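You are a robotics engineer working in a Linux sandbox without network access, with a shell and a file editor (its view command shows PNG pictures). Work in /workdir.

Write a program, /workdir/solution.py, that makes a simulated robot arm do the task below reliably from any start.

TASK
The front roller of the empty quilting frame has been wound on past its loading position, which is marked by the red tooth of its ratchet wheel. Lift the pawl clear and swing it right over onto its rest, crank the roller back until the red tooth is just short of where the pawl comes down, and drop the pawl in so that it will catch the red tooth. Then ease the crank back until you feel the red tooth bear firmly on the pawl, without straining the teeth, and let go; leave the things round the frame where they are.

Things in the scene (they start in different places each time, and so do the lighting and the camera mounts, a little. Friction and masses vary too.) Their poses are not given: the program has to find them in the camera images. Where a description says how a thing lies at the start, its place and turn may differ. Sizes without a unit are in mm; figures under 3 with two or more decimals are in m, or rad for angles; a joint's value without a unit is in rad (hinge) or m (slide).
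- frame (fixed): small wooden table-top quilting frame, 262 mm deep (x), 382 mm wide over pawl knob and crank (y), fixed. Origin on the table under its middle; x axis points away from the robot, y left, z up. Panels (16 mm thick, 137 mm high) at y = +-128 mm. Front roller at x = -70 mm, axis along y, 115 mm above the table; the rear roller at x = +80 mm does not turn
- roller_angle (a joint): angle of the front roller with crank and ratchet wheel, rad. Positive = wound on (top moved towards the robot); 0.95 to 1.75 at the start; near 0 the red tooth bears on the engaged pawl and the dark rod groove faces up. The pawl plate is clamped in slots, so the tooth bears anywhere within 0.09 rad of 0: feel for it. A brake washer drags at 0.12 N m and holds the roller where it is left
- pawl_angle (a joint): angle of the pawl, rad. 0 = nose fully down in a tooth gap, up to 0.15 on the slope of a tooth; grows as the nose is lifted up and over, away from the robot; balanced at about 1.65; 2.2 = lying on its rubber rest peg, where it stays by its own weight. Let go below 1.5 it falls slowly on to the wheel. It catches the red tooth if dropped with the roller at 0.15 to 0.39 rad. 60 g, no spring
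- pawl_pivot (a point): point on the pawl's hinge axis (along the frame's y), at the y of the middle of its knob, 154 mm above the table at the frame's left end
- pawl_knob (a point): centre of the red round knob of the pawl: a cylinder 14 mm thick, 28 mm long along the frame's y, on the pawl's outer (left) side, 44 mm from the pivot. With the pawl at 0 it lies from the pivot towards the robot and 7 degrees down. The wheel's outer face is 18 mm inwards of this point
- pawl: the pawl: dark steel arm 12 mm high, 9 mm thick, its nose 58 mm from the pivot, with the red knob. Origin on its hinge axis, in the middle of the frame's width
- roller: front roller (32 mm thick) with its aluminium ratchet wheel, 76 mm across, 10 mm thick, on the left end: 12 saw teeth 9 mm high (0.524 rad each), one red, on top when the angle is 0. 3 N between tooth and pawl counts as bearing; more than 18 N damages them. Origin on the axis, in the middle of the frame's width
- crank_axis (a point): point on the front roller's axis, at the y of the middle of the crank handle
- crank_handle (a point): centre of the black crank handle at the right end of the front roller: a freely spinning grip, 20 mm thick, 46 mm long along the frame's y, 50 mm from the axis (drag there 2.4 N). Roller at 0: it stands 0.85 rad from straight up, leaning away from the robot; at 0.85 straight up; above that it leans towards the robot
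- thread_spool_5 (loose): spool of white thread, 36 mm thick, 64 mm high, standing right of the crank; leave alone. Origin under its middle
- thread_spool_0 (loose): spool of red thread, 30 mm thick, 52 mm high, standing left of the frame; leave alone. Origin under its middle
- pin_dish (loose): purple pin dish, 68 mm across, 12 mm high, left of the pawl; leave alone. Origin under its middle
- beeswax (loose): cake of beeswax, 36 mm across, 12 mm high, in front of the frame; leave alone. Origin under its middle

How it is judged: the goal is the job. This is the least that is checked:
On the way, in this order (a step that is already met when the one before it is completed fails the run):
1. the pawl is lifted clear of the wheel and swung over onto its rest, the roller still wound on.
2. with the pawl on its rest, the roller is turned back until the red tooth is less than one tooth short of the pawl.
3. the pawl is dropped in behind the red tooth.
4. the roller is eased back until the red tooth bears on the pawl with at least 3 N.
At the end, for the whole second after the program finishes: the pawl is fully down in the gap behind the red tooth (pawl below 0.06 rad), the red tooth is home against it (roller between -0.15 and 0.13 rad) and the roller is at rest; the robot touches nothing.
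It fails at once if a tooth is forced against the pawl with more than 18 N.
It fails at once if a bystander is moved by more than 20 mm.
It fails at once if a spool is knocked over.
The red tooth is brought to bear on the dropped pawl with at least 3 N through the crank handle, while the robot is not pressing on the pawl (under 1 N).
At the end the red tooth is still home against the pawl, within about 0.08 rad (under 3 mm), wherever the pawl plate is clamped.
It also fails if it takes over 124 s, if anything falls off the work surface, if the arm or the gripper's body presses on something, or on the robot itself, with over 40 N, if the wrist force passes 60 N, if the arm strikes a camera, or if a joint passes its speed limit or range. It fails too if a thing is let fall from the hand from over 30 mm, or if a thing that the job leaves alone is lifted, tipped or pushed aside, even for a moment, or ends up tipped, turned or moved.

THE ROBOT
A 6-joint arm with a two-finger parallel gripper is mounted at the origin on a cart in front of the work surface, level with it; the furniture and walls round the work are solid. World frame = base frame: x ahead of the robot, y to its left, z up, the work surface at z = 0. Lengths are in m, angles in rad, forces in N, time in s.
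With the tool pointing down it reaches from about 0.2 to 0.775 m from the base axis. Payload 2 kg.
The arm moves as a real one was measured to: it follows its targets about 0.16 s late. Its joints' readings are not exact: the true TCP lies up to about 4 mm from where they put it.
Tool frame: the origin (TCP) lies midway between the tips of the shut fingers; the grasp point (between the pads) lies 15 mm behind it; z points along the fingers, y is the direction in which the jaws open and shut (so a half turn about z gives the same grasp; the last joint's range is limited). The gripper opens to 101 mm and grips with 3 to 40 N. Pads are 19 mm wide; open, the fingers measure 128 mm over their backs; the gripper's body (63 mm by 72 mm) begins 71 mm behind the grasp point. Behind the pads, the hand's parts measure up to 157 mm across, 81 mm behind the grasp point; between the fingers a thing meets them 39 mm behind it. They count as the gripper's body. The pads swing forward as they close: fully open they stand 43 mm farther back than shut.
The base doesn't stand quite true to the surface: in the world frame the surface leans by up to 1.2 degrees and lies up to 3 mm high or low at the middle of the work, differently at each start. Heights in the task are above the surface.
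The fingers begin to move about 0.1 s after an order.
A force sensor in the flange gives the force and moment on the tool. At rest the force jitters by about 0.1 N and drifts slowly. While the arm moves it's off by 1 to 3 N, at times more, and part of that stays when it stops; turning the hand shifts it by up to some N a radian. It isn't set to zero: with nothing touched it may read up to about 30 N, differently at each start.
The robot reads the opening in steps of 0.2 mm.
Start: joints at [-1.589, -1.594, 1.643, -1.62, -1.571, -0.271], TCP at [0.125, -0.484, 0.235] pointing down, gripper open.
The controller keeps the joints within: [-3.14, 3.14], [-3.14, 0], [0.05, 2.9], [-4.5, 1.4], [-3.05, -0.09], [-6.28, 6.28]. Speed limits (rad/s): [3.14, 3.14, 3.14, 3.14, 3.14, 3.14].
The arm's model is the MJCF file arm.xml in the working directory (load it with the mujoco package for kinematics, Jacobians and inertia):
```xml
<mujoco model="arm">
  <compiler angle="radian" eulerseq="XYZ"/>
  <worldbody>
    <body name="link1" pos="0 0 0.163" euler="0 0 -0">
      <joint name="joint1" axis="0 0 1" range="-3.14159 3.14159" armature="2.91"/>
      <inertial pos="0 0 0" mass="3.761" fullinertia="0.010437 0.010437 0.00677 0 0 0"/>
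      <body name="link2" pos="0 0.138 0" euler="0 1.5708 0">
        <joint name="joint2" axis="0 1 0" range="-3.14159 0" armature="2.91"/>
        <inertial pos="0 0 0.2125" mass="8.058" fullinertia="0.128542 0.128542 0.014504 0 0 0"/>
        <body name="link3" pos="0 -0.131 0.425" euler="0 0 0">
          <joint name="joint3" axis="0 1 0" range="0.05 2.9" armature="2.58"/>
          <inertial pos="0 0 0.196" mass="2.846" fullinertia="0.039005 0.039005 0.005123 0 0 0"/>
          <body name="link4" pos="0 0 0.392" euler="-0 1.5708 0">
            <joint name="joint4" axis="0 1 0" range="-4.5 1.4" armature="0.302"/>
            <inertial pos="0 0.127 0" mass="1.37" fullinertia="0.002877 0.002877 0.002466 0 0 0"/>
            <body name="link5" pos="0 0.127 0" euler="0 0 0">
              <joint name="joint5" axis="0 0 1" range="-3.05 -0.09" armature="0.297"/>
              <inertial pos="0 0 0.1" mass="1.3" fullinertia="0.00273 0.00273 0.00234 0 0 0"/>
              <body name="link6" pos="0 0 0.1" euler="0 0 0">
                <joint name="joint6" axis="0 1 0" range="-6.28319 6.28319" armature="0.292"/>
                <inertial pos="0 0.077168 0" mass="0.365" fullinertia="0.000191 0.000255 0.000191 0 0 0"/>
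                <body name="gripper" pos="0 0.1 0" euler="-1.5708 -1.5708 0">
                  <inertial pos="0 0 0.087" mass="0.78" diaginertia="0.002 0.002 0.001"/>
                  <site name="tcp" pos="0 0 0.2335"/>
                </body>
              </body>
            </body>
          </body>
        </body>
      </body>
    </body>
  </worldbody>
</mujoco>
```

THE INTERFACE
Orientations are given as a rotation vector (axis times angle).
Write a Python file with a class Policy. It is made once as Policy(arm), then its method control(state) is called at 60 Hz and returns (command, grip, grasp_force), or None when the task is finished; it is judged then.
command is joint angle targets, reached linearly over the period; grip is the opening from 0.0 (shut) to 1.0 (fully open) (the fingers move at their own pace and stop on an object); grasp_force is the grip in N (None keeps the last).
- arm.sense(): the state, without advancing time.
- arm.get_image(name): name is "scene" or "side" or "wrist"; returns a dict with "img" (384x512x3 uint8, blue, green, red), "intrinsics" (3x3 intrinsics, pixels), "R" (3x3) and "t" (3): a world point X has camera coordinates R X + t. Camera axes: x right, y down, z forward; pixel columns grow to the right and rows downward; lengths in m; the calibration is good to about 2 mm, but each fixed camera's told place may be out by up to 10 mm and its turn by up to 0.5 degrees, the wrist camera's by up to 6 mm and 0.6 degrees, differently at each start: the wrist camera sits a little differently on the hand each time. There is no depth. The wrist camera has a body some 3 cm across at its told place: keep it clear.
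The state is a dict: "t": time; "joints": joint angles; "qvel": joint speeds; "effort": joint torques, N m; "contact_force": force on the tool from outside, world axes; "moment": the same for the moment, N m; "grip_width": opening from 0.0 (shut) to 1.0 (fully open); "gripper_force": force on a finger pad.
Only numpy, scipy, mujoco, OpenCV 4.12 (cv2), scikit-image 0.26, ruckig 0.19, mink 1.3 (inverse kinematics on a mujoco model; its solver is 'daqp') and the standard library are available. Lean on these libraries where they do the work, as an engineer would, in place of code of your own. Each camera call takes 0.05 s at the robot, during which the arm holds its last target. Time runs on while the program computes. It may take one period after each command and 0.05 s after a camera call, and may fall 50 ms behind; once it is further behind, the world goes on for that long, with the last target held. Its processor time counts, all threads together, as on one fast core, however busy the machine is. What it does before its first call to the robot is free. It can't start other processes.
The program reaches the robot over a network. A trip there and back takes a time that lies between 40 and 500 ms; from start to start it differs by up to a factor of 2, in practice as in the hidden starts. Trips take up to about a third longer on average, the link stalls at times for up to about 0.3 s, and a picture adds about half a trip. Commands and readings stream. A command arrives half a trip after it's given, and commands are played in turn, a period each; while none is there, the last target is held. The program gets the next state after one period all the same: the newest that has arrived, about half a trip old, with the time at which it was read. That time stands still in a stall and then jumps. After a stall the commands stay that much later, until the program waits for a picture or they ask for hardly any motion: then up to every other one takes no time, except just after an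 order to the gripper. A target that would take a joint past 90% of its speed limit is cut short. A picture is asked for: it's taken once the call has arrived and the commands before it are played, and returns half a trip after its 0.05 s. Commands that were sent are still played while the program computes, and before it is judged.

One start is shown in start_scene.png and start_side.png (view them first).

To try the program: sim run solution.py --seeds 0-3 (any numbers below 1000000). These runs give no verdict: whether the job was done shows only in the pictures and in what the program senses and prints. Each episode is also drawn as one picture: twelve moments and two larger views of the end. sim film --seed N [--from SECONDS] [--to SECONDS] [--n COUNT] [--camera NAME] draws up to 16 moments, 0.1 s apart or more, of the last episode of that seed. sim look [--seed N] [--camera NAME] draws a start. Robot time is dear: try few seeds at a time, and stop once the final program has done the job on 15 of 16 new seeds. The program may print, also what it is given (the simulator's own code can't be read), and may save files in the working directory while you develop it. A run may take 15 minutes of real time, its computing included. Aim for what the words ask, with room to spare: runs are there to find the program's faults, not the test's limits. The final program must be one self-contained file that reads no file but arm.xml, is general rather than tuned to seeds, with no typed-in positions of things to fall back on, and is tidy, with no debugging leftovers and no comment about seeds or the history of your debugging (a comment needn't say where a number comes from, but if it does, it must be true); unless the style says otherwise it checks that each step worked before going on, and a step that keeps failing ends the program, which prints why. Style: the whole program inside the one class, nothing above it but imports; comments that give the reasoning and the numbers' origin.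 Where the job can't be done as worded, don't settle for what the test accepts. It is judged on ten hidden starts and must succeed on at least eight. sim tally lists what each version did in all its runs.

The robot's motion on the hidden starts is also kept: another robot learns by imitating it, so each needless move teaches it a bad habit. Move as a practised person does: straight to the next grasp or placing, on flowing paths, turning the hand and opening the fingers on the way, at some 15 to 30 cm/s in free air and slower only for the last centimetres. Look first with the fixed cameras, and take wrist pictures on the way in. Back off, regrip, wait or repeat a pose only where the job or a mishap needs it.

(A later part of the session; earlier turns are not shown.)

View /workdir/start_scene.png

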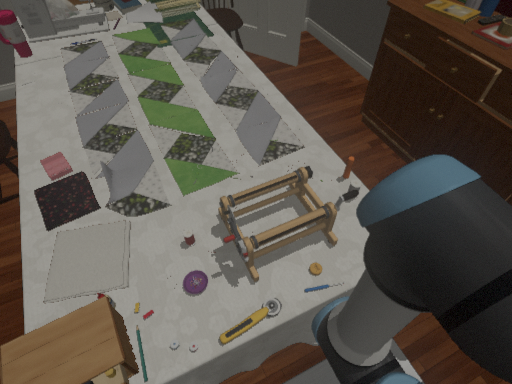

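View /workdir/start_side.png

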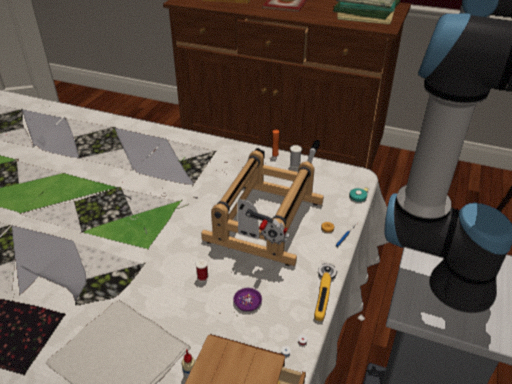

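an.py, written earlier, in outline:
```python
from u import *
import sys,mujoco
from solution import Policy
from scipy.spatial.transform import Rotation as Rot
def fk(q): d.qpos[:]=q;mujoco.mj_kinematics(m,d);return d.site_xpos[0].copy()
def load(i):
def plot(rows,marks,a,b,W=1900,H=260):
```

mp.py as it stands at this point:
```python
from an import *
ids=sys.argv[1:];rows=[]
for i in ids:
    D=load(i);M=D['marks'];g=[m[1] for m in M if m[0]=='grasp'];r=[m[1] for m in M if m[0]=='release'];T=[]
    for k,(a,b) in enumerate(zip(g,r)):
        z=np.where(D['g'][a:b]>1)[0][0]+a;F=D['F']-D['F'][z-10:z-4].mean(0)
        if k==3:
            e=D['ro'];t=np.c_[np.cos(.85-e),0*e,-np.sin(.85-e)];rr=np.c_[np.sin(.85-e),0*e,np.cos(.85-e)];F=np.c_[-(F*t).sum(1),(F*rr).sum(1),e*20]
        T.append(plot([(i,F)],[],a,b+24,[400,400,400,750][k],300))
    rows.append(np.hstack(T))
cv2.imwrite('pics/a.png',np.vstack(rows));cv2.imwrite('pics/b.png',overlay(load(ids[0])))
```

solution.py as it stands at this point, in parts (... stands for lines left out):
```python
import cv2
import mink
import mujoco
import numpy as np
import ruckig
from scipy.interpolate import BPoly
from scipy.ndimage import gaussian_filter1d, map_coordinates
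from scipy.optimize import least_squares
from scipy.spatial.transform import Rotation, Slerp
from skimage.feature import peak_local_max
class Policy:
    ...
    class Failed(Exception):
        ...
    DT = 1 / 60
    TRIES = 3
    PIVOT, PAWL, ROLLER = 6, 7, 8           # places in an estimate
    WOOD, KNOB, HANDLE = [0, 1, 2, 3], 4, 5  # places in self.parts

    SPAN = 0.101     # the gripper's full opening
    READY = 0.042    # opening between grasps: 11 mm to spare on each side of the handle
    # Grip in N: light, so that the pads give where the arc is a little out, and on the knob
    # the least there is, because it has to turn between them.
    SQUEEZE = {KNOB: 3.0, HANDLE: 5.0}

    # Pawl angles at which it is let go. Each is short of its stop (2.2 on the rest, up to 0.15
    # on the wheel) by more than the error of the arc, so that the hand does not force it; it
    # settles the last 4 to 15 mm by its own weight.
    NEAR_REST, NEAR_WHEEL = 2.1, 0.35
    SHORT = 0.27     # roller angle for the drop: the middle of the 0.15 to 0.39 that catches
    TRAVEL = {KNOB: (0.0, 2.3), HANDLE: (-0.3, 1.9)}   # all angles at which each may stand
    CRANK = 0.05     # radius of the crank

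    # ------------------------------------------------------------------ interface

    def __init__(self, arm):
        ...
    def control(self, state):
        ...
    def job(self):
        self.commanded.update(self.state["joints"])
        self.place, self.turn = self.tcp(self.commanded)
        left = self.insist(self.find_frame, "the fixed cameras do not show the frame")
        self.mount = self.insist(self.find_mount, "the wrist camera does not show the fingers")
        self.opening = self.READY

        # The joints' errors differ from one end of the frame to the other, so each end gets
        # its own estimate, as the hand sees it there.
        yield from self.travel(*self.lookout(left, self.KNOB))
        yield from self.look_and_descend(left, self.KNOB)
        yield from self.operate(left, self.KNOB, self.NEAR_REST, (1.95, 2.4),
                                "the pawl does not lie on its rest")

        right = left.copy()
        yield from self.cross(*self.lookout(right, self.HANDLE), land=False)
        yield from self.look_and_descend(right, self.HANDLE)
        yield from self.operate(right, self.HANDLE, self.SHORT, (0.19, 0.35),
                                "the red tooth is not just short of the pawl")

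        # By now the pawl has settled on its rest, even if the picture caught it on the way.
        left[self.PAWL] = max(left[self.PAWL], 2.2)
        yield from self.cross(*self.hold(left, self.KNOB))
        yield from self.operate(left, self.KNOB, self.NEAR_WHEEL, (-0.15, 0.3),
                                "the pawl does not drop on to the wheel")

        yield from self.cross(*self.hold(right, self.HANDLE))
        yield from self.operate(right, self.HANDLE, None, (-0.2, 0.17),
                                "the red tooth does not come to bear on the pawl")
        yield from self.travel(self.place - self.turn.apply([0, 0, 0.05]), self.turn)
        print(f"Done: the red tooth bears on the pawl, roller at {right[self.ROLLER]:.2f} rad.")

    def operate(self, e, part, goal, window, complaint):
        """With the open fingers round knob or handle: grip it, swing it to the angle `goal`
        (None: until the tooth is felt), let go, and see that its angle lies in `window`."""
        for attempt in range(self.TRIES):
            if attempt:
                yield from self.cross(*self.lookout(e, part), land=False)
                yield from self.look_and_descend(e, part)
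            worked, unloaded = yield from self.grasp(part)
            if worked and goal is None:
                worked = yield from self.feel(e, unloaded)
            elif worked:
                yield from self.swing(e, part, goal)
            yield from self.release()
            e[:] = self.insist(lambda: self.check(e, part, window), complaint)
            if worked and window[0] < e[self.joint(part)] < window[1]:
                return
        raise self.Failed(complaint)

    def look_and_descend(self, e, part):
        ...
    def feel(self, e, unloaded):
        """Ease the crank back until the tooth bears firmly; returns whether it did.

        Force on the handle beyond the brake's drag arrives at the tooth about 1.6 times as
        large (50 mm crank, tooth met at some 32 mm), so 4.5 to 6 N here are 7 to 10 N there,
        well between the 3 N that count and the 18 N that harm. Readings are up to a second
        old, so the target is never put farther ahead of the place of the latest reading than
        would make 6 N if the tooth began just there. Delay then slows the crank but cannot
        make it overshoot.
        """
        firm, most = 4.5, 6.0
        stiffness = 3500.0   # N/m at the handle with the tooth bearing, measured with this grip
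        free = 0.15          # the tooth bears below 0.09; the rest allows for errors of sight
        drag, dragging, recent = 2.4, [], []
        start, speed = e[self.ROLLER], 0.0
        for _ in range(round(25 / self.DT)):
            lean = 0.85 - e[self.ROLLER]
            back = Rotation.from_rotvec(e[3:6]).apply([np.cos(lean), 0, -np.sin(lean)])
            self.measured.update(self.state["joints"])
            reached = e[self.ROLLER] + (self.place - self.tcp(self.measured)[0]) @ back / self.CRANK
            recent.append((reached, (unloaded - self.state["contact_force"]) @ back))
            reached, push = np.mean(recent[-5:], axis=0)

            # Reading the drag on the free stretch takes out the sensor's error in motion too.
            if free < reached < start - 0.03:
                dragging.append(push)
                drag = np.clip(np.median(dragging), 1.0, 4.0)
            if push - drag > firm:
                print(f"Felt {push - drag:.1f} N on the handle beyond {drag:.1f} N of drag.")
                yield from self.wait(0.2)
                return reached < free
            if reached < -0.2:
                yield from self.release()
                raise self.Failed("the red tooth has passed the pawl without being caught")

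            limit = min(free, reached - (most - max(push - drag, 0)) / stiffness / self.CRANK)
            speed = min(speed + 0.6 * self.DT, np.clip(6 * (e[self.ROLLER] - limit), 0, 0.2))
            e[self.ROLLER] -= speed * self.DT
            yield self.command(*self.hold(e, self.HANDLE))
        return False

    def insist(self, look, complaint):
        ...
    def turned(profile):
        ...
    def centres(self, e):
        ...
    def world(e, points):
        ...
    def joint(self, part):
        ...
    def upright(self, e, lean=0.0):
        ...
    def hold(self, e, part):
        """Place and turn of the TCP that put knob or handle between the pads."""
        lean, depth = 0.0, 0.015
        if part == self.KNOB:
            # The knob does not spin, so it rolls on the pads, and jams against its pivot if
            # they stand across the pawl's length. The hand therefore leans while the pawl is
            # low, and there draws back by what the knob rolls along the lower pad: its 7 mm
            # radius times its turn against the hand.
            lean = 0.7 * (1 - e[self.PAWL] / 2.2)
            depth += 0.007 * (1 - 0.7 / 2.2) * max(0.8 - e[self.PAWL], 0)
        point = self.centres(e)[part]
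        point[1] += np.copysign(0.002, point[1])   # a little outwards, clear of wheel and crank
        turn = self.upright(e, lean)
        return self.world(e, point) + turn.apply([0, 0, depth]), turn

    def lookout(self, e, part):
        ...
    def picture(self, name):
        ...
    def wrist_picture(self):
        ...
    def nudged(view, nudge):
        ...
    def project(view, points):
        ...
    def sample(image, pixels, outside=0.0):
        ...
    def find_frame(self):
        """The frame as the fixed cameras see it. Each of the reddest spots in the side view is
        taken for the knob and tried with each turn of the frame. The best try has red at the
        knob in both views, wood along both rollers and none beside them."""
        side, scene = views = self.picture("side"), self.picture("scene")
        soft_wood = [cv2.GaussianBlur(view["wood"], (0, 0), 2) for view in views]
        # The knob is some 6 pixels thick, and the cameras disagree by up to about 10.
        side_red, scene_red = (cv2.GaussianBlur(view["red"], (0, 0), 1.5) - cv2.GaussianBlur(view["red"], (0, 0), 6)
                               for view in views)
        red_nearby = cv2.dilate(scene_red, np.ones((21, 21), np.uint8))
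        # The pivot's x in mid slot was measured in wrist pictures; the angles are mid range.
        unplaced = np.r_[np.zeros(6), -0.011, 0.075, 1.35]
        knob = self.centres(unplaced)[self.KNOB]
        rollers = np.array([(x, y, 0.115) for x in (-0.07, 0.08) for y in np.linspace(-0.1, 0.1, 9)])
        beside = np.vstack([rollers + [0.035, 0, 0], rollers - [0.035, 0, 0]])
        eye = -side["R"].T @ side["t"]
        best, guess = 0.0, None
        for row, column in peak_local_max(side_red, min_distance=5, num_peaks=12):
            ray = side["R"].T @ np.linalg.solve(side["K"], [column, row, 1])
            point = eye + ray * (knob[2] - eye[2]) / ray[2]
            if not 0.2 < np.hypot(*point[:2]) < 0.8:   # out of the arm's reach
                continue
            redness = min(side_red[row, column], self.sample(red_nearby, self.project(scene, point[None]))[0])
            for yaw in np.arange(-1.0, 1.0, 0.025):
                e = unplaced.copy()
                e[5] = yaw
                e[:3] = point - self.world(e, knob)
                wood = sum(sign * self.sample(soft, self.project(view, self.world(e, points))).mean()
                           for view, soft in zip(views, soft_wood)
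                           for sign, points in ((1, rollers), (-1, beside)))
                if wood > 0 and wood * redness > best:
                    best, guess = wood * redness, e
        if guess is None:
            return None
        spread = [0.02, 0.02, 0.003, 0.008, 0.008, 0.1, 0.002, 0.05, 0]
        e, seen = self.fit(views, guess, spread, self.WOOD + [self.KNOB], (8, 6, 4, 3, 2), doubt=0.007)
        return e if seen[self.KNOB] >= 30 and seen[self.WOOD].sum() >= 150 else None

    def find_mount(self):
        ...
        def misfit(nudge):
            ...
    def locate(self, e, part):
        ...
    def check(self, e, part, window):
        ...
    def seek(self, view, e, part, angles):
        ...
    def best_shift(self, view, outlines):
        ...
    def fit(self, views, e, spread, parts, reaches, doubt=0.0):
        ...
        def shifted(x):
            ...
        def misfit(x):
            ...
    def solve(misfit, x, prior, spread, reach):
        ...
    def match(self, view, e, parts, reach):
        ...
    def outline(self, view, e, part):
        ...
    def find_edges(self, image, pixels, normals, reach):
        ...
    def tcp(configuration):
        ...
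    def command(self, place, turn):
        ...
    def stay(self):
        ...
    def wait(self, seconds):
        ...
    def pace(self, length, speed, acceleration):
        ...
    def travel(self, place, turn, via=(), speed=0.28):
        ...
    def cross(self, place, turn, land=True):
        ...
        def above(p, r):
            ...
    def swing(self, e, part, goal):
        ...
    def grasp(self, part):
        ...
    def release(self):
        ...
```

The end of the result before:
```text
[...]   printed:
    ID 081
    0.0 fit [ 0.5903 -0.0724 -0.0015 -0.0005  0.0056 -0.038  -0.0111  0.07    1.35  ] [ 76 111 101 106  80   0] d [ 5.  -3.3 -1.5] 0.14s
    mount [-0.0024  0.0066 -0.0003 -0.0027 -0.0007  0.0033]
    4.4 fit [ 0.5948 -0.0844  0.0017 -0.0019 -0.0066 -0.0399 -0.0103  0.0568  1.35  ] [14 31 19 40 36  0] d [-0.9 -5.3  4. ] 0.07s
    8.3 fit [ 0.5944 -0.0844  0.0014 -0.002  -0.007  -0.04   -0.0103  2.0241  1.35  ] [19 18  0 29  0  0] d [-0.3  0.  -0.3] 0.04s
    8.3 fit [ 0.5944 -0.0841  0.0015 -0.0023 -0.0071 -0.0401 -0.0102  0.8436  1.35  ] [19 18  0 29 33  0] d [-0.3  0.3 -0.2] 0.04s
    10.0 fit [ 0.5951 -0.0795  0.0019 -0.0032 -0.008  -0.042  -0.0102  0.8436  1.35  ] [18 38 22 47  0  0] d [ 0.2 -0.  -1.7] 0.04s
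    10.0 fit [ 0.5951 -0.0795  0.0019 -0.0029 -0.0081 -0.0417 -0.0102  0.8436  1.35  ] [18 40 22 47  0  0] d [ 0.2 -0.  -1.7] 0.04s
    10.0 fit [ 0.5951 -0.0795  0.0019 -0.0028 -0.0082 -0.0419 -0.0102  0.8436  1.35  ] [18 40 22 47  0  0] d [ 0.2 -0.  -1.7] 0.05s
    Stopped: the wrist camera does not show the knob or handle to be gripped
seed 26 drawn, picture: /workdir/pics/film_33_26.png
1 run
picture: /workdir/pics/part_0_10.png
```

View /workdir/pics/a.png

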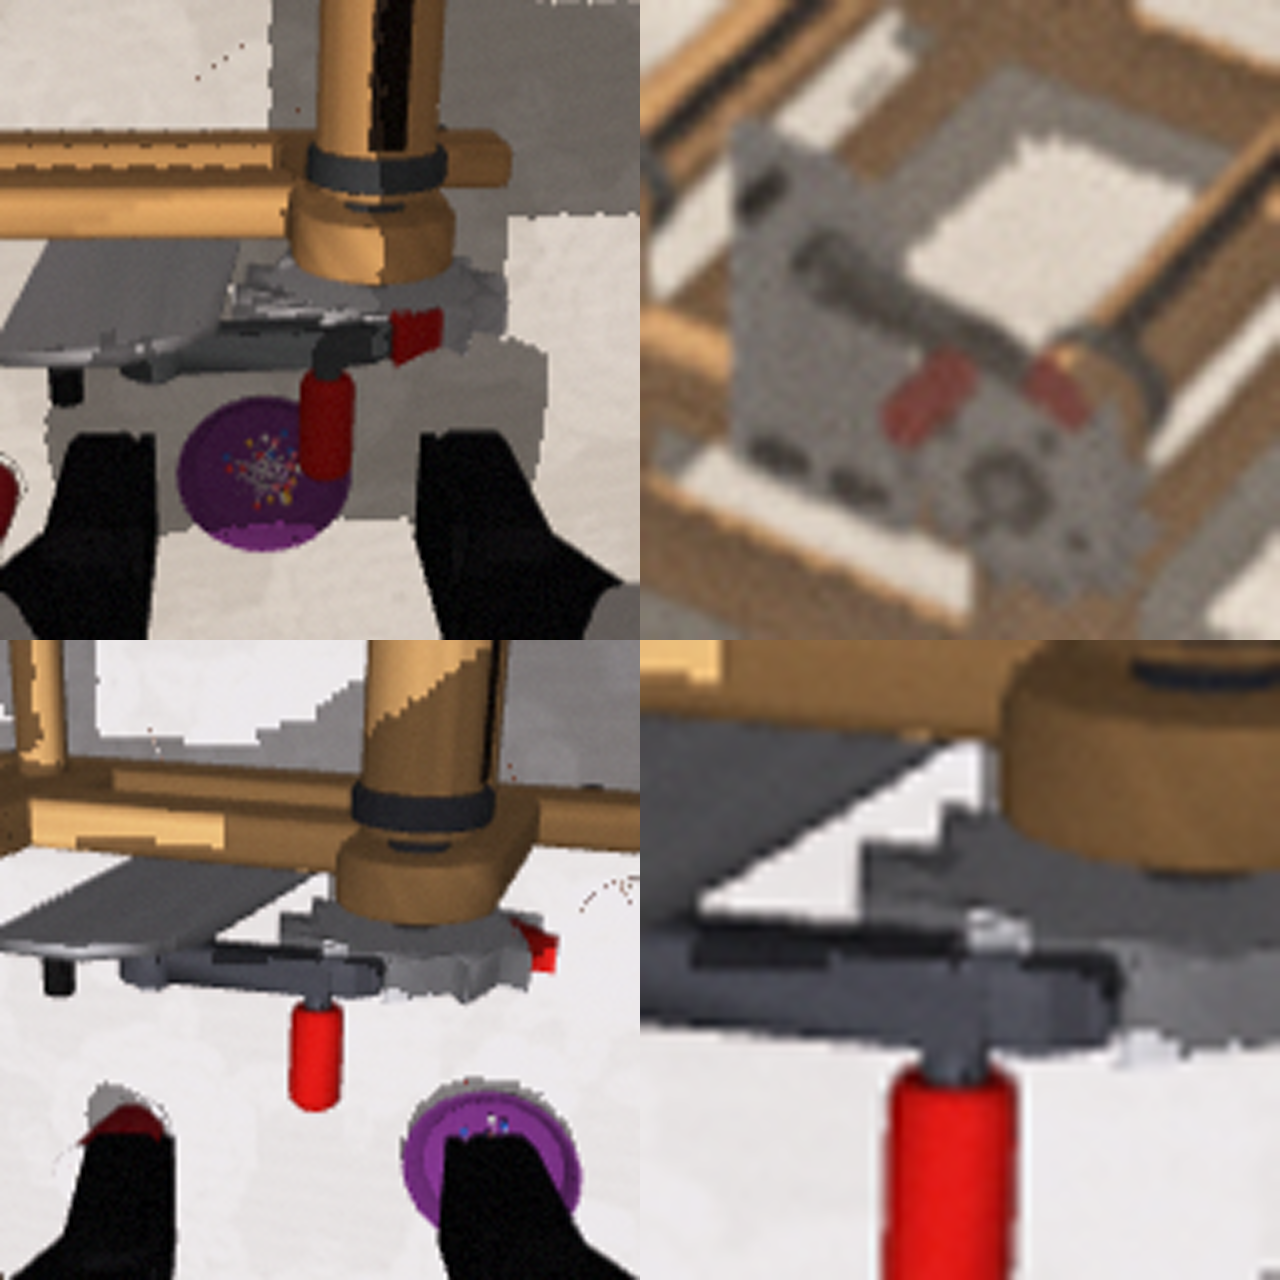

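```bash
cd /workdir; python - <<'E'
s=open('solution.py').read()
def rep(a,b):
    global s
    assert s.count(a)==1,a
    s=s.replace(a,b)
rep('''            if attempt:
''','''            if attempt:
                # Once the fingers are out of its way, the pawl falls to one side of its balance.
                e[self.PAWL] = self.ON_REST if e[self.PAWL] > 1.65 else self.ON_WHEEL
''')
rep("max(left[self.PAWL], 2.2)","max(left[self.PAWL], self.ON_REST)")
rep("-0.011, 0.075, 1.35]","-0.011, self.ON_WHEEL, 1.35]")
rep('''    # Pawl angles at which it is let go. Each is short of its stop (2.2 on the rest, up to 0.15
    # on the wheel) by more than the error of the arc, so that the hand does not force it; it
    # settles the last 4 to 15 mm by its own weight.
''','''    # Angles at which the pawl lies (on the wheel anywhere from 0 to 0.15), and at which it is
    # let go: short of its stop by more than the error of the arc, so that the hand does not
    # force it. It settles the last 4 to 15 mm by its own weight.
    ON_REST, ON_WHEEL = 2.2, 0.075
''')
rep("lean = 0.7 * (1 - e[self.PAWL] / 2.2)","lean = 0.7 * (1 - e[self.PAWL] / self.ON_REST)")
rep("(1 - 0.7 / 2.2)","(1 - 0.7 / self.ON_REST)")
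open('solution.py','w').write(s)
E
(cat solution.py devtail.py; echo FAULT=1; cat devend.py) > devf.py;  sim run devf.py --seeds 26 | tee out
python - 268 $(grep -oP 'ID \K\d+' out) <<'E'
from an import *
for i in sys.argv[1:]:
    D=load(i)
    class A:
        def get_image(s,n): return D['imgs'][n]
    p=Policy(A());e0=D['fits'][0][2]
    for k in (0,-1):
        print(i,k,*p.fit([p.picture(k),p.picture(1)][:1],e0,[1e-4]*6+[0,.3,0],[0,1,2,3,4],(8,5,3,2),doubt=.007))
E
```

View /workdir/pics/part_0_10.png

```text
seed 26: ran (46.8 s, 0.16 s of it while the program computed)
  peaks (forces smoothed over 0.04 s; joint_speed as a share of its limit): {'wrist_N': 10.9, 'joint_speed': 0.59}
  printed:
    ID 081
    0.0 fit [ 0.5903 -0.0724 -0.0015 -0.0005  0.0056 -0.038  -0.0111  0.07    1.35  ] [ 76 111 101 106  80   0] d [ 5.  -3.3 -1.5] 0.10s
    mount [-0.0024  0.0066 -0.0003 -0.0027 -0.0007  0.0033]
    4.4 fit [ 0.5948 -0.0844  0.0017 -0.0019 -0.0066 -0.0399 -0.0103  0.0568  1.35  ] [14 31 19 40 36  0] d [-0.9 -5.3  4. ] 0.06s
    8.3 fit [ 0.5944 -0.0844  0.0014 -0.002  -0.007  -0.04   -0.0103  2.0241  1.35  ] [19 18  0 29  0  0] d [-0.3  0.  -0.3] 0.04s
    8.3 fit [ 0.5944 -0.0841  0.0015 -0.0023 -0.0071 -0.0401 -0.0102  0.8436  1.35  ] [19 18  0 29 33  0] d [-0.3  0.3 -0.2] 0.04s
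    10.1 fit [ 0.5949 -0.0849  0.0015 -0.0036 -0.0089 -0.0413 -0.0102  0.0652  1.35  ] [16 35 21 44 36  0] d [ 3.3 -1.8  0.7] 0.07s
    14.6 fit [ 0.5945 -0.0838  0.0014 -0.0043 -0.0093 -0.0414 -0.0101  2.2264  1.35  ] [11 11 13 14 32  0] d [-0.3  1.  -0.1] 0.04s
    17.0 fit [ 0.5945 -0.0833  0.0016 -0.0046 -0.0087 -0.0419 -0.0101  2.2264  1.5979] [38 33  0 27  0 40] d [-0.1  0.5  0.1] 0.04s
    21.3 fit [ 0.5942 -0.0829  0.0013 -0.005  -0.0084 -0.0417 -0.0101  2.2264  0.1083] [ 0 24  6 16  0 39] d [-0.3  0.5 -0.3] 0.02s
    23.2 fit [ 0.5946 -0.0832  0.0008 -0.0054 -0.0058 -0.0417 -0.0101  2.2     0.117 ] [39 33  0 28  0 40] d [ 0.4 -0.4 -0.5] 0.07s
    26.6 fit [ 0.5942 -0.083   0.0008 -0.0056 -0.0059 -0.0418 -0.0101  2.2     0.2541] [ 0 27  1 26  0 39] d [-0.4  0.2 -0. ] 0.04s
    32.3 fit [ 0.5943 -0.0841  0.0013 -0.0042 -0.0098 -0.0416 -0.0099  0.0825  1.35  ] [ 9 21 12 28 35  0] d [-0.3 -0.3 -0.1] 0.04s
    Felt 4.6 N on the handle beyond 2.7 N of drag.
    41.2 fit [ 0.5943 -0.083   0.0007 -0.0056 -0.0059 -0.0417 -0.0101  2.2    -0.0037] [ 0 20  3 13  0 39] d [ 0.1 -0.  -0.1] 0.03s
    Done: the red tooth bears on the pawl, roller at -0.00 rad.
    44.6 fit [ 0.5951 -0.085   0.0005 -0.0055 -0.0099 -0.0442 -0.0093  0.0768  1.35  ] [21 19  0 23 36  0] d [ 1.9 -1.9 -1.1] 0.07s
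seed 26 drawn, picture: /workdir/pics/film_34_26.png
1 run
268 0 [ 0.5545 -0.0729  0.0002  0.0017  0.0142 -0.1656 -0.0119  0.0439  1.35  ] [35 49 55 30 40  0]
268 -1 [ 0.5545 -0.0729  0.0002  0.0017  0.0142 -0.1656 -0.0119 -0.0338  1.35  ] [35 43 54 31 40  0]
081 0 [ 0.5903 -0.0724 -0.0015 -0.0005  0.0056 -0.038  -0.0111  0.0866  1.35  ] [18 48 30 36 40  0]
081 -1 [ 0.5903 -0.0724 -0.0015 -0.0005  0.0056 -0.038  -0.0111  0.073   1.35  ] [20 45 26 36 40  0]
```

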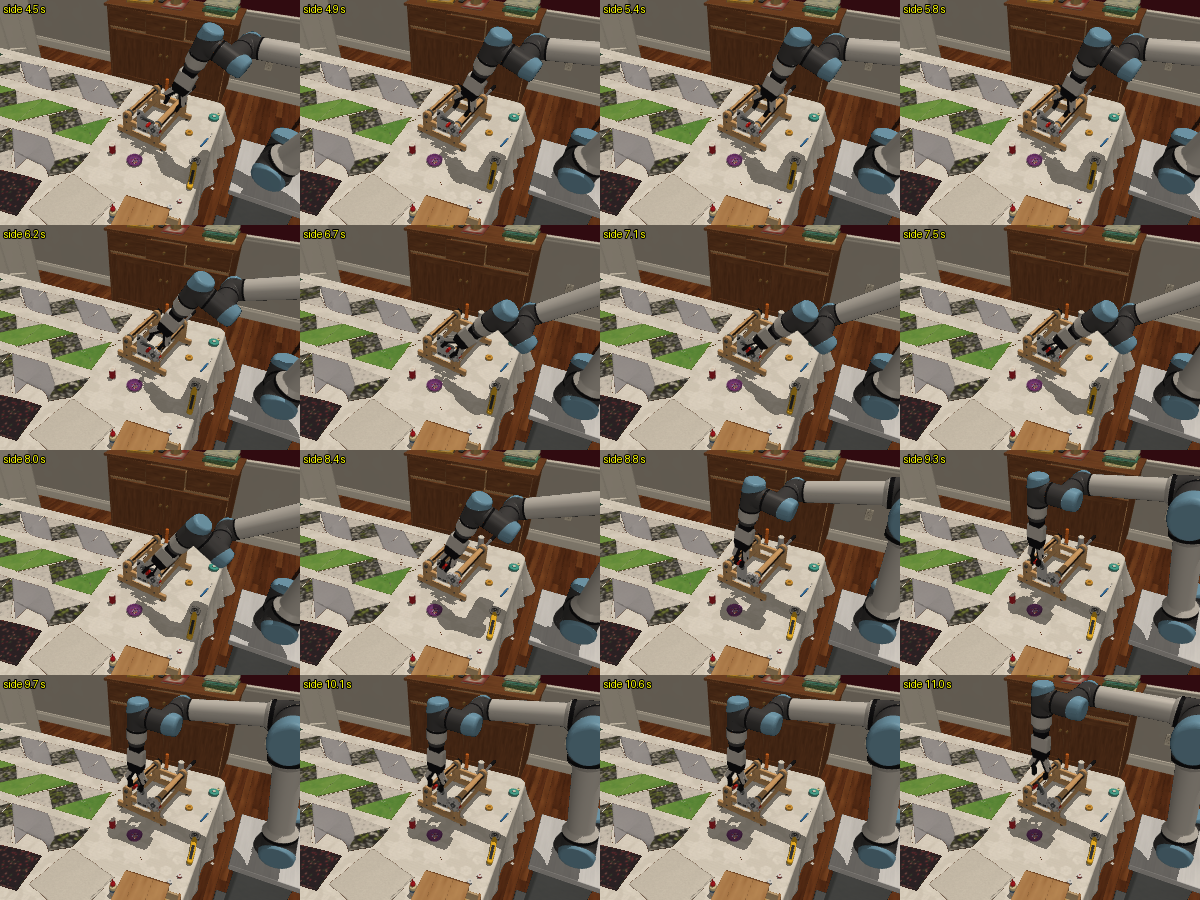

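```bash
cd /workdir; sed -i 's/Readings are up to a second$/A command shows in the/; s/^        old, so the target is never put farther ahead of the place of the latest reading than$/        readings up to a second late, so the target never leads the latest reading by more than/' solution.py; sed -n 1,195p solution.py; awk 'length>120' solution.py; python -m pyflakes solution.py 2>&1 | head -3; sim run solution.py --seeds 100-107 | grep -v drawn
```

```text
import cv2
import mink
import mujoco
import numpy as np
import ruckig
from scipy.interpolate import BPoly
from scipy.ndimage import gaussian_filter1d, map_coordinates
from scipy.optimize import least_squares
from scipy.spatial.transform import Rotation, Slerp
from skimage.feature import peak_local_max


class Policy:
    """Lets the front roller of a quilting frame back until its red tooth bears on the pawl.

    The frame is found by fitting the outlines of its round parts to the pictures: first in
    the fixed cameras, then in the wrist camera on the way in to each end. Pawl and crank are
    swung along their known arcs, and only the last few millimetres of the crank are felt for.

    The job is a generator that yields one command per period. An estimate `e` of the frame
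    is [x, y, z, rotation vector (3), x of the pawl's pivot, pawl angle, roller angle].
    """

    class Failed(Exception):
        """A step could not be done; the message says why."""

    DT = 1 / 60
    TRIES = 3

    PIVOT, PAWL, ROLLER = 6, 7, 8           # places in an estimate
    WOOD, KNOB, HANDLE = [0, 1, 2, 3], 4, 5  # places in self.parts

    SPAN = 0.101     # the gripper's full opening
    READY = 0.042    # opening between grasps: 11 mm to spare on each side of the handle
    # Grip in N: light, so that the pads give where the arc is a little out, and on the knob
    # the least there is, because it has to turn between them.
    SQUEEZE = {KNOB: 3.0, HANDLE: 5.0}

    # Angles at which the pawl lies (on the wheel anywhere from 0 to 0.15), and at which it is
    # let go: short of its stop by more than the error of the arc, so that the hand does not
    # force it. It settles the last 4 to 15 mm by its own weight.
    ON_REST, ON_WHEEL = 2.2, 0.075
    NEAR_REST, NEAR_WHEEL = 2.1, 0.35
    SHORT = 0.27     # roller angle for the drop: the middle of the 0.15 to 0.39 that catches
    TRAVEL = {KNOB: (0.0, 2.3), HANDLE: (-0.3, 1.9)}   # all angles at which each may stand
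    CRANK = 0.05     # radius of the crank

    # ------------------------------------------------------------------ interface

    def __init__(self, arm):
        self.arm = arm
        model = mujoco.MjModel.from_xml_path("arm.xml")
        self.commanded, self.measured = mink.Configuration(model), mink.Configuration(model)
        self.task = mink.FrameTask("tcp", "site", position_cost=1.0, orientation_cost=0.3)
        self.limits = [mink.ConfigurationLimit(model)]
        self.opening, self.squeeze = self.SPAN, None

        # Colour and shape of the parts that are fitted. Sizes are the task's, except for the
        # stretchers under the rollers, the bare length of the rods and the bevels of knob and
        # handle, which were measured in wrist pictures.
        roller = self.turned([(-0.1, 0.016), (0.1, 0.016)])
        stretcher = self.turned([(-0.1, 0.009), (0.1, 0.009)])
        knob = self.turned([(-0.014, 0.005), (-0.012, 0.007), (0.012, 0.007), (0.014, 0.005)])
        handle = self.turned([(-0.023, 0.007), (-0.016, 0.01), (0.016, 0.01), (0.023, 0.007)])
        self.parts = [("wood", roller), ("wood", roller), ("wood", stretcher),
                      ("wood", stretcher), ("red", knob), ("black", handle)]
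        self.steps = self.job()

    def control(self, state):
        self.state = state
        try:
            return next(self.steps, None)
        except self.Failed as why:
            print("Stopped:", why)
            return None

    # ------------------------------------------------------------------ the job

    def job(self):
        self.commanded.update(self.state["joints"])
        self.place, self.turn = self.tcp(self.commanded)
        left = self.insist(self.find_frame, "the fixed cameras do not show the frame")
        self.mount = self.insist(self.find_mount, "the wrist camera does not show the fingers")
        self.opening = self.READY

        # The joints' errors differ from one end of the frame to the other, so each end gets
        # its own estimate, as the hand sees it there.
        yield from self.travel(*self.lookout(left, self.KNOB))
        yield from self.look_and_descend(left, self.KNOB)
        yield from self.operate(left, self.KNOB, self.NEAR_REST, (1.95, 2.4),
                                "the pawl does not lie on its rest")

        right = left.copy()
        yield from self.cross(*self.lookout(right, self.HANDLE), land=False)
        yield from self.look_and_descend(right, self.HANDLE)
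        yield from self.operate(right, self.HANDLE, self.SHORT, (0.19, 0.35),
                                "the red tooth is not just short of the pawl")

        # By now the pawl has settled on its rest, even if the picture caught it on the way.
        left[self.PAWL] = max(left[self.PAWL], self.ON_REST)
        yield from self.cross(*self.hold(left, self.KNOB))
        yield from self.operate(left, self.KNOB, self.NEAR_WHEEL, (-0.15, 0.3),
                                "the pawl does not drop on to the wheel")

        yield from self.cross(*self.hold(right, self.HANDLE))
        yield from self.operate(right, self.HANDLE, None, (-0.2, 0.17),
                                "the red tooth does not come to bear on the pawl")
        yield from self.travel(self.place - self.turn.apply([0, 0, 0.05]), self.turn)
        print(f"Done: the red tooth bears on the pawl, roller at {right[self.ROLLER]:.2f} rad.")

    def operate(self, e, part, goal, window, complaint):
        """With the open fingers round knob or handle: grip it, swing it to the angle `goal`
        (None: until the tooth is felt), let go, and see that its angle lies in `window`."""
        for attempt in range(self.TRIES):
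            if attempt:
                # Once the fingers are out of its way, the pawl falls to one side of its balance.
                e[self.PAWL] = self.ON_REST if e[self.PAWL] > 1.65 else self.ON_WHEEL
                yield from self.cross(*self.lookout(e, part), land=False)
                yield from self.look_and_descend(e, part)
            worked, unloaded = yield from self.grasp(part)
            if worked and goal is None:
                worked = yield from self.feel(e, unloaded)
            elif worked:
                yield from self.swing(e, part, goal)
            yield from self.release()
            e[:] = self.insist(lambda: self.check(e, part, window), complaint)
            if worked and window[0] < e[self.joint(part)] < window[1]:
                return
        raise self.Failed(complaint)

    def look_and_descend(self, e, part):
        # The arm follows 0.16 s late, and should stand still for its picture.
        yield from self.wait(0.15)
        e[:] = self.insist(lambda: self.locate(e, part),
                           "the wrist camera does not show the knob or handle to be gripped")
        place, turn = self.hold(e, part)
        yield from self.travel(place, turn, [place - turn.apply([0, 0, d]) for d in (0.07, 0.04)], 0.2)

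    def feel(self, e, unloaded):
        """Ease the crank back until the tooth bears firmly; returns whether it did.

        Force on the handle beyond the brake's drag arrives at the tooth about 1.6 times as
        large (50 mm crank, tooth met at some 32 mm), so 4.5 to 6 N here are 7 to 10 N there,
        well between the 3 N that count and the 18 N that harm. A command shows in the
        readings up to a second late, so the target never leads the latest reading by more than
        would make 6 N if the tooth began just there. Delay then slows the crank but cannot
        make it overshoot.
        """
        firm, most = 4.5, 6.0
        stiffness = 3500.0   # N/m at the handle with the tooth bearing, measured with this grip
        free = 0.15          # the tooth bears below 0.09; the rest allows for errors of sight
        drag, dragging, recent = 2.4, [], []
        start, speed = e[self.ROLLER], 0.0
        for _ in range(round(25 / self.DT)):
            lean = 0.85 - e[self.ROLLER]
            back = Rotation.from_rotvec(e[3:6]).apply([np.cos(lean), 0, -np.sin(lean)])
            self.measured.update(self.state["joints"])
            reached = e[self.ROLLER] + (self.place - self.tcp(self.measured)[0]) @ back / self.CRANK
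            recent.append((reached, (unloaded - self.state["contact_force"]) @ back))
            reached, push = np.mean(recent[-5:], axis=0)

            # Reading the drag on the free stretch takes out the sensor's error in motion too.
            if free < reached < start - 0.03:
                dragging.append(push)
                drag = np.clip(np.median(dragging), 1.0, 4.0)
            if push - drag > firm:
                print(f"Felt {push - drag:.1f} N on the handle beyond {drag:.1f} N of drag.")
                yield from self.wait(0.2)
                return reached < free
            if reached < -0.2:
                yield from self.release()
                raise self.Failed("the red tooth has passed the pawl without being caught")

            limit = min(free, reached - (most - max(push - drag, 0)) / stiffness / self.CRANK)
            speed = min(speed + 0.6 * self.DT, np.clip(6 * (e[self.ROLLER] - limit), 0, 0.2))
            e[self.ROLLER] -= speed * self.DT
            yield self.command(*self.hold(e, self.HANDLE))
        return False

    def insist(self, look, complaint):
        """The result of `look`, which takes fresh pictures and gives None if they won't do."""
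        for _ in range(self.TRIES):
            result = look()
            if result is not None:
                return result
        raise self.Failed(complaint)

    # ------------------------------------------------------------------ geometry

    @staticmethod
    def turned(profile):
        """Points on a body turned about y, from its profile of (y, radius)."""
        angles = np.linspace(0, 2 * np.pi, 32, endpoint=False)
        return np.array([(r * np.cos(a), y, r * np.sin(a)) for y, r in profile for a in angles])

seed 100: ran (33.28 s)
  peaks (forces smoothed over 0.04 s; joint_speed as a share of its limit): {'wrist_N': 11.04, 'joint_speed': 0.55}
  printed:
    Felt 4.6 N on the handle beyond 2.8 N of drag.
    Done: the red tooth bears on the pawl, roller at -0.03 rad.
seed 101: ran (33.91 s, 0.1 s of it while the program computed)
  peaks (forces smoothed over 0.04 s; joint_speed as a share of its limit): {'wrist_N': 10.95, 'joint_speed': 0.58}
  printed:
    Felt 4.6 N on the handle beyond 2.3 N of drag.
    Done: the red tooth bears on the pawl, roller at -0.08 rad.
seed 102: ran (35.33 s, 0.09 s of it while the program computed)
  peaks (forces smoothed over 0.04 s; joint_speed as a share of its limit): {'wrist_N': 10.03, 'joint_speed': 0.54}
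  printed:
    Felt 4.5 N on the handle beyond 2.7 N of drag.
    Done: the red tooth bears on the pawl, roller at -0.02 rad.
seed 103: ran (33.3 s, 0.13 s of it while the program computed)
  peaks (forces smoothed over 0.04 s; joint_speed as a share of its limit): {'wrist_N': 9.71, 'joint_speed': 0.57}
  printed:
    Felt 4.6 N on the handle beyond 2.2 N of drag.
    Done: the red tooth bears on the pawl, roller at 0.07 rad.
seed 104: ran (32.88 s, 0.17 s of it while the program computed)
  peaks (forces smoothed over 0.04 s; joint_speed as a share of its limit): {'wrist_N': 10.81, 'joint_speed': 0.52}
  printed:
    Felt 4.5 N on the handle beyond 2.5 N of drag.
    Done: the red tooth bears on the pawl, roller at -0.07 rad.
seed 105: ran (32.54 s, 0.1 s of it while the program computed)
  peaks (forces smoothed over 0.04 s; joint_speed as a share of its limit): {'wrist_N': 10.6, 'joint_speed': 0.57}
  printed:
    Felt 4.5 N on the handle beyond 2.6 N of drag.
    Done: the red tooth bears on the pawl, roller at 0.05 rad.
seed 106: ran (32.48 s, 0.06 s of it while the program computed)
  peaks (forces smoothed over 0.04 s; joint_speed as a share of its limit): {'wrist_N': 10.66, 'joint_speed': 0.58}
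  printed:
    Felt 4.6 N on the handle beyond 2.5 N of drag.
    Done: the red tooth bears on the pawl, roller at 0.06 rad.
seed 107: ran (30.98 s, 0.24 s of it while the program computed)
  peaks (forces smoothed over 0.04 s; joint_speed as a share of its limit): {'wrist_N': 7.94, 'joint_speed': 0.56}
  printed:
    Felt 4.5 N on the handle beyond 2.4 N of drag.
    Done: the red tooth bears on the pawl, roller at 0.08 rad.
8 run
```

```bash
cd /workdir; sim run solution.py --seeds 108-115 | grep -v -e drawn -e printed; sim tally | tail -15; python - <<'E'
import cv2,glob,numpy as np,re
T=[]
for s in range(100,116):
    f=sorted(glob.glob(f'pics/film_*_{s}.png'))[-1];im=cv2.imread(f)[675:,600:]
    c=im[150:400,170:420];T.append(cv2.putText(cv2.resize(c,(500,500),interpolation=cv2.INTER_CUBIC),str(s),(5,25),0,.9,(0,255,255),2))
cv2.imwrite('pics/a.png',np.vstack([np.hstack(T[i:i+4]) for i in range(0,16,4)]))
E
```

View /workdir/pics/a.png

```text
seed 108: ran (32.65 s, 0.07 s of it while the program computed)
  peaks (forces smoothed over 0.04 s; joint_speed as a share of its limit): {'wrist_N': 10.79, 'joint_speed': 0.59}
    Felt 4.5 N on the handle beyond 2.7 N of drag.
    Done: the red tooth bears on the pawl, roller at 0.08 rad.
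seed 109: ran (33.76 s, 0.12 s of it while the program computed)
  peaks (forces smoothed over 0.04 s; joint_speed as a share of its limit): {'wrist_N': 7.8, 'joint_speed': 0.48}
    Felt 4.6 N on the handle beyond 2.4 N of drag.
    Done: the red tooth bears on the pawl, roller at 0.07 rad.
seed 110: ran (35.13 s, 0.08 s of it while the program computed)
  peaks (forces smoothed over 0.04 s; joint_speed as a share of its limit): {'wrist_N': 10.8, 'joint_speed': 0.57}
    Felt 4.5 N on the handle beyond 2.7 N of drag.
    Done: the red tooth bears on the pawl, roller at -0.09 rad.
seed 111: ran (30.6 s, 0.06 s of it while the program computed)
  peaks (forces smoothed over 0.04 s; joint_speed as a share of its limit): {'wrist_N': 7.28, 'joint_speed': 0.55}
    Felt 4.5 N on the handle beyond 2.6 N of drag.
    Done: the red tooth bears on the pawl, roller at 0.07 rad.
seed 112: ran (34.36 s, 0.18 s of it while the program computed)
  peaks (forces smoothed over 0.04 s; joint_speed as a share of its limit): {'wrist_N': 7.4, 'joint_speed': 0.42}
    Felt 4.6 N on the handle beyond 2.4 N of drag.
    Done: the red tooth bears on the pawl, roller at -0.00 rad.
seed 113: ran (34.78 s, 0.09 s of it while the program computed)
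  peaks (forces smoothed over 0.04 s; joint_speed as a share of its limit): {'wrist_N': 9.24, 'joint_speed': 0.51}
    Felt 4.6 N on the handle beyond 2.7 N of drag.
    Done: the red tooth bears on the pawl, roller at -0.11 rad.
seed 114: ran (33.44 s, 0.1 s of it while the program computed)
  peaks (forces smoothed over 0.04 s; joint_speed as a share of its limit): {'wrist_N': 7.25, 'joint_speed': 0.54}
    Felt 4.5 N on the handle beyond 2.7 N of drag.
    Done: the red tooth bears on the pawl, roller at -0.02 rad.
seed 115: ran (32.98 s, 0.08 s of it while the program computed)
  peaks (forces smoothed over 0.04 s; joint_speed as a share of its limit): {'wrist_N': 7.56, 'joint_speed': 0.54}
    Felt 4.5 N on the handle beyond 2.7 N of drag.
    Done: the red tooth bears on the pawl, roller at 0.07 rad.
8 run
version 1, grab.py: 6 runs, on seeds 0-5; peak wrist force 0 N, highest fall 0 mm, largest shift of a thing to be left alone 0 mm
version 2, ex1.py: 1 runs, on seeds 5; peak wrist force 1 N, highest fall 0 mm, largest shift of a thing to be left alone 0 mm
version 3, dev.py: 1 runs, on seeds 5; peak wrist force 13 N, highest fall 0 mm, largest shift of a thing to be left alone 0 mm
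version 4, dev.py: 3 runs, on seeds 0-2; peak wrist force 18 N, highest fall 0 mm, largest shift of a thing to be left alone 0 mm
version 5, dev.py: 4 runs, on seeds 10-13; peak wrist force 11 N, highest fall 0 mm, largest shift of a thing to be left alone 0 mm
version 6, grab.py: 16 runs, on seeds 20-35; peak wrist force 0 N, highest fall 0 mm, largest shift of a thing to be left alone 0 mm
version 7, dev.py: 1 runs, on seeds 10; peak wrist force 8 N, highest fall 0 mm, largest shift of a thing to be left alone 0 mm
version 8, devf.py: 1 runs, on seeds 26; peak wrist force 11 N, highest fall 0 mm, largest shift of a thing to be left alone 0 mm
version 9, devf.py: 1 runs, on seeds 26; peak wrist force 11 N, highest fall 0 mm, largest shift of a thing to be left alone 0 mm
version 10, solution.py as it stands: 16 runs, on seeds 100-115; peak wrist force 11 N, highest fall 0 mm, largest shift of a thing to be left alone 0 mm
```

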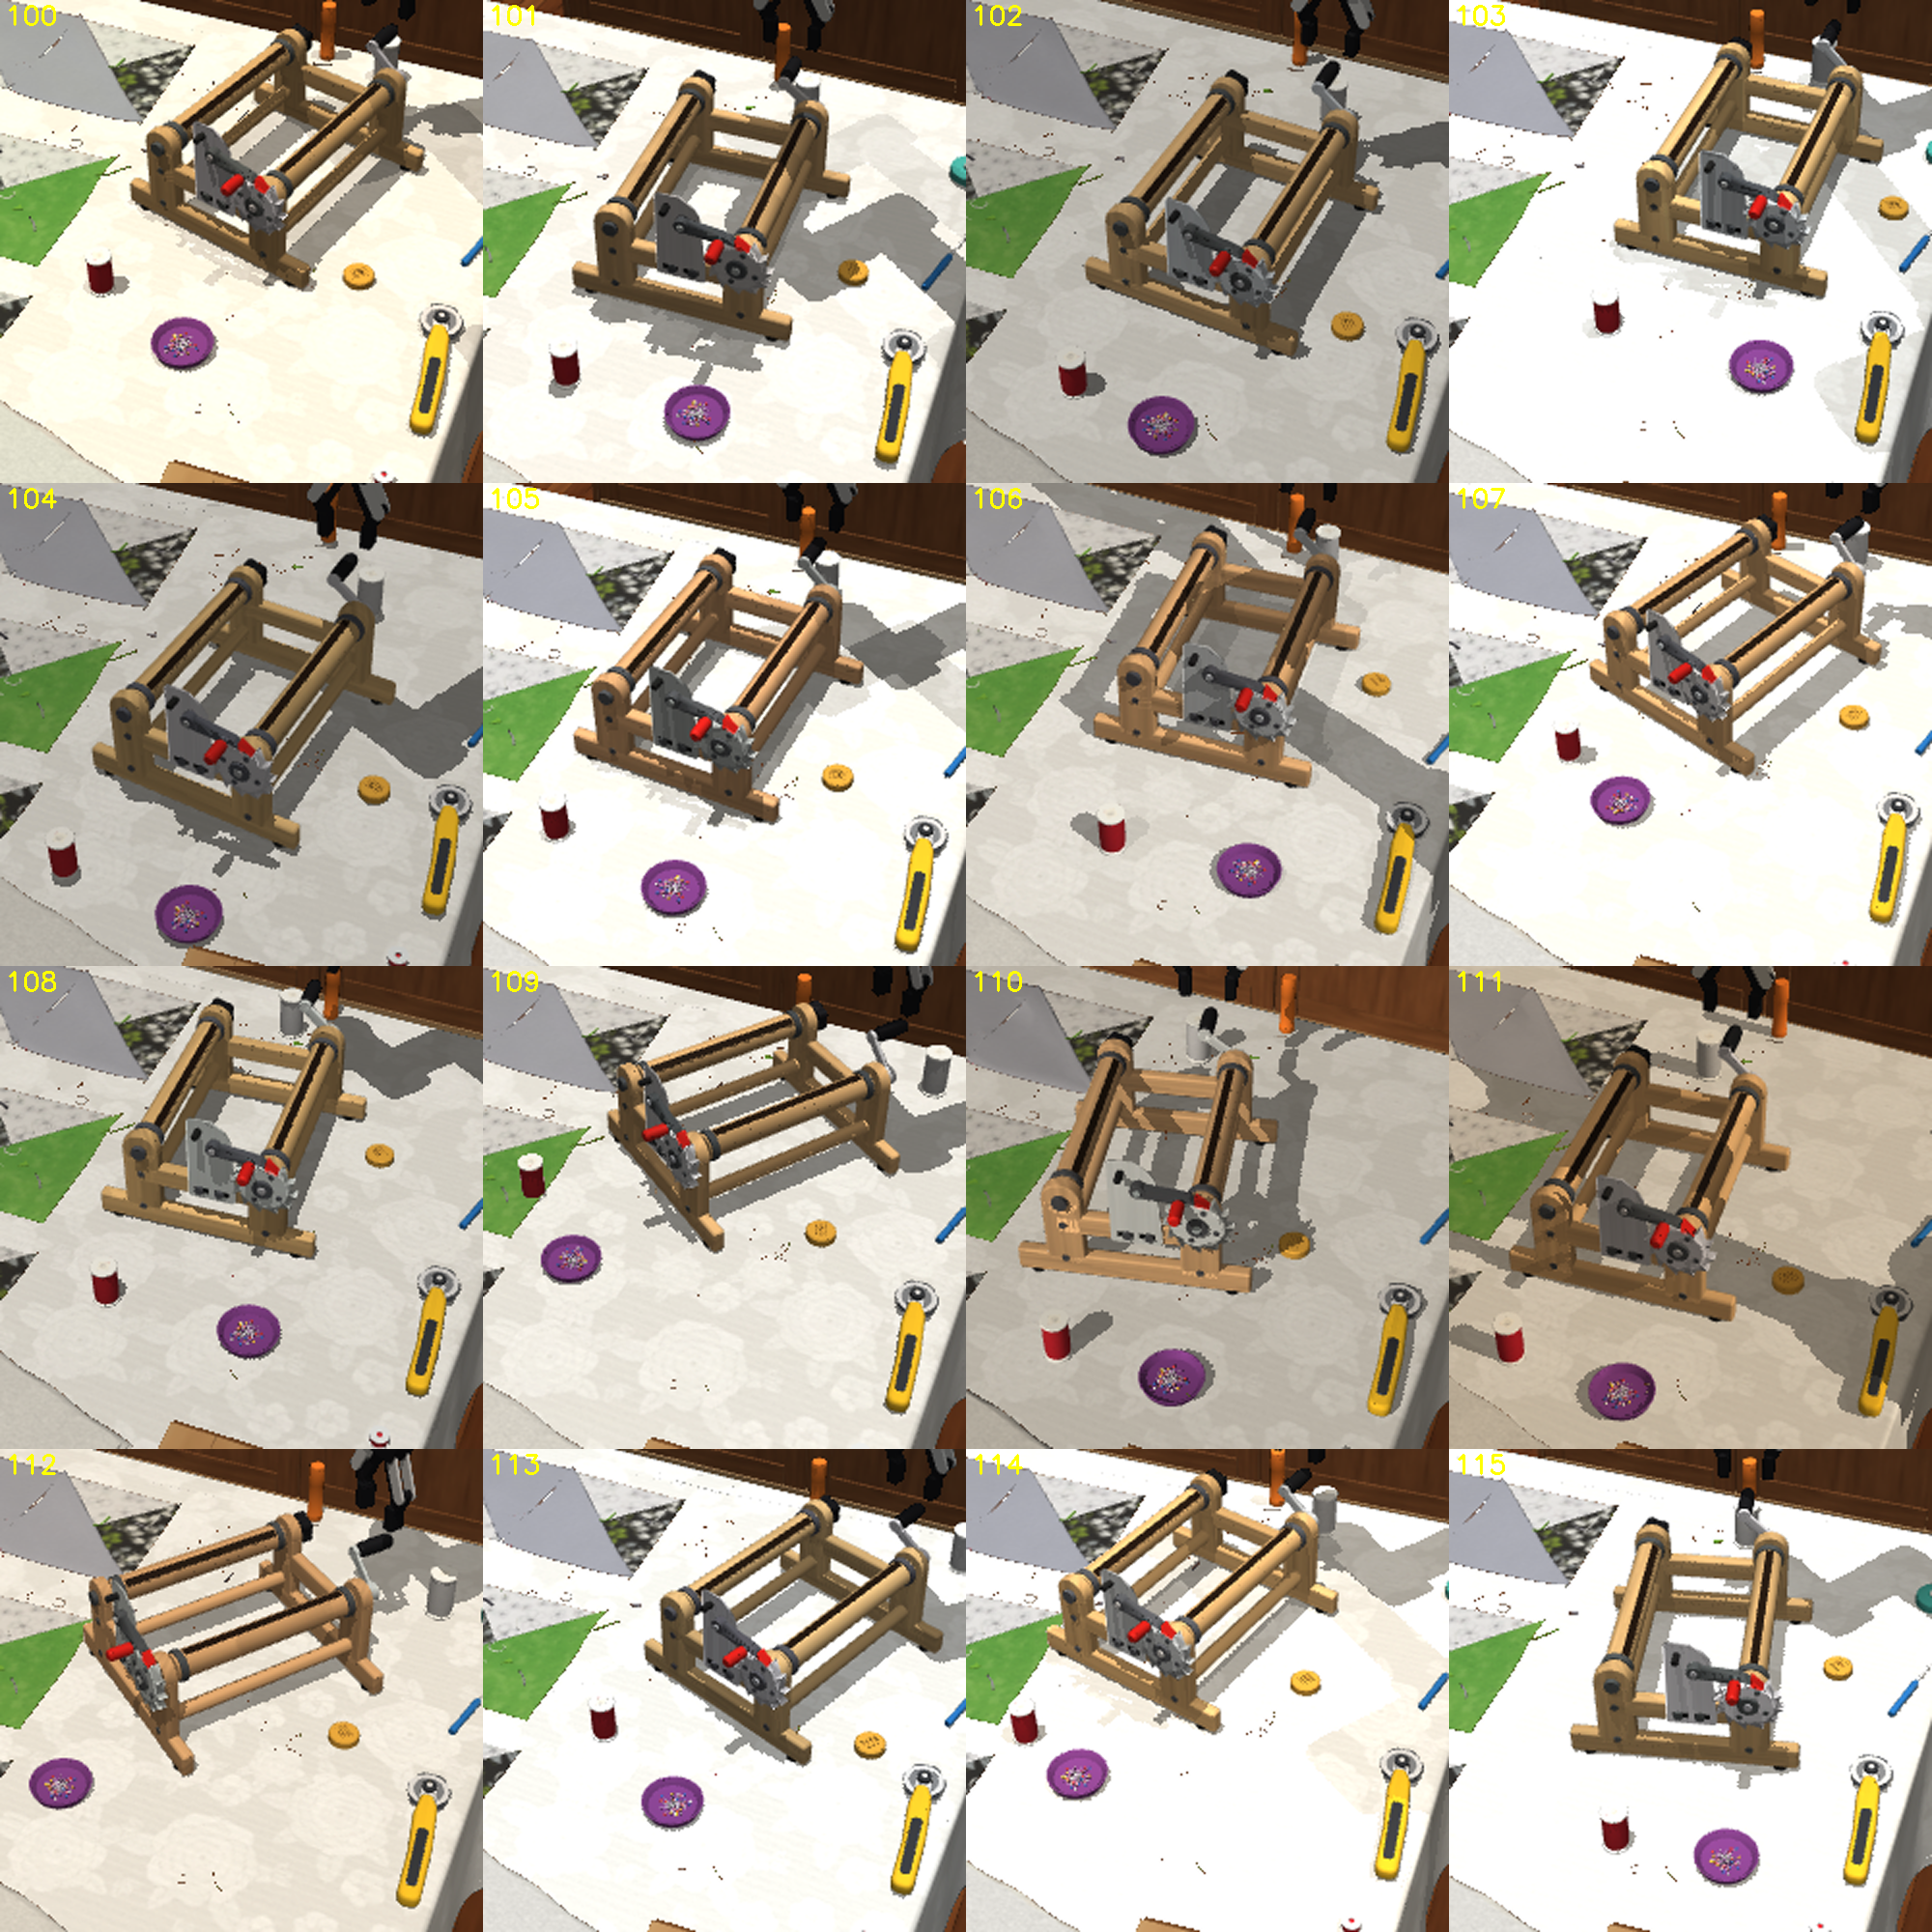

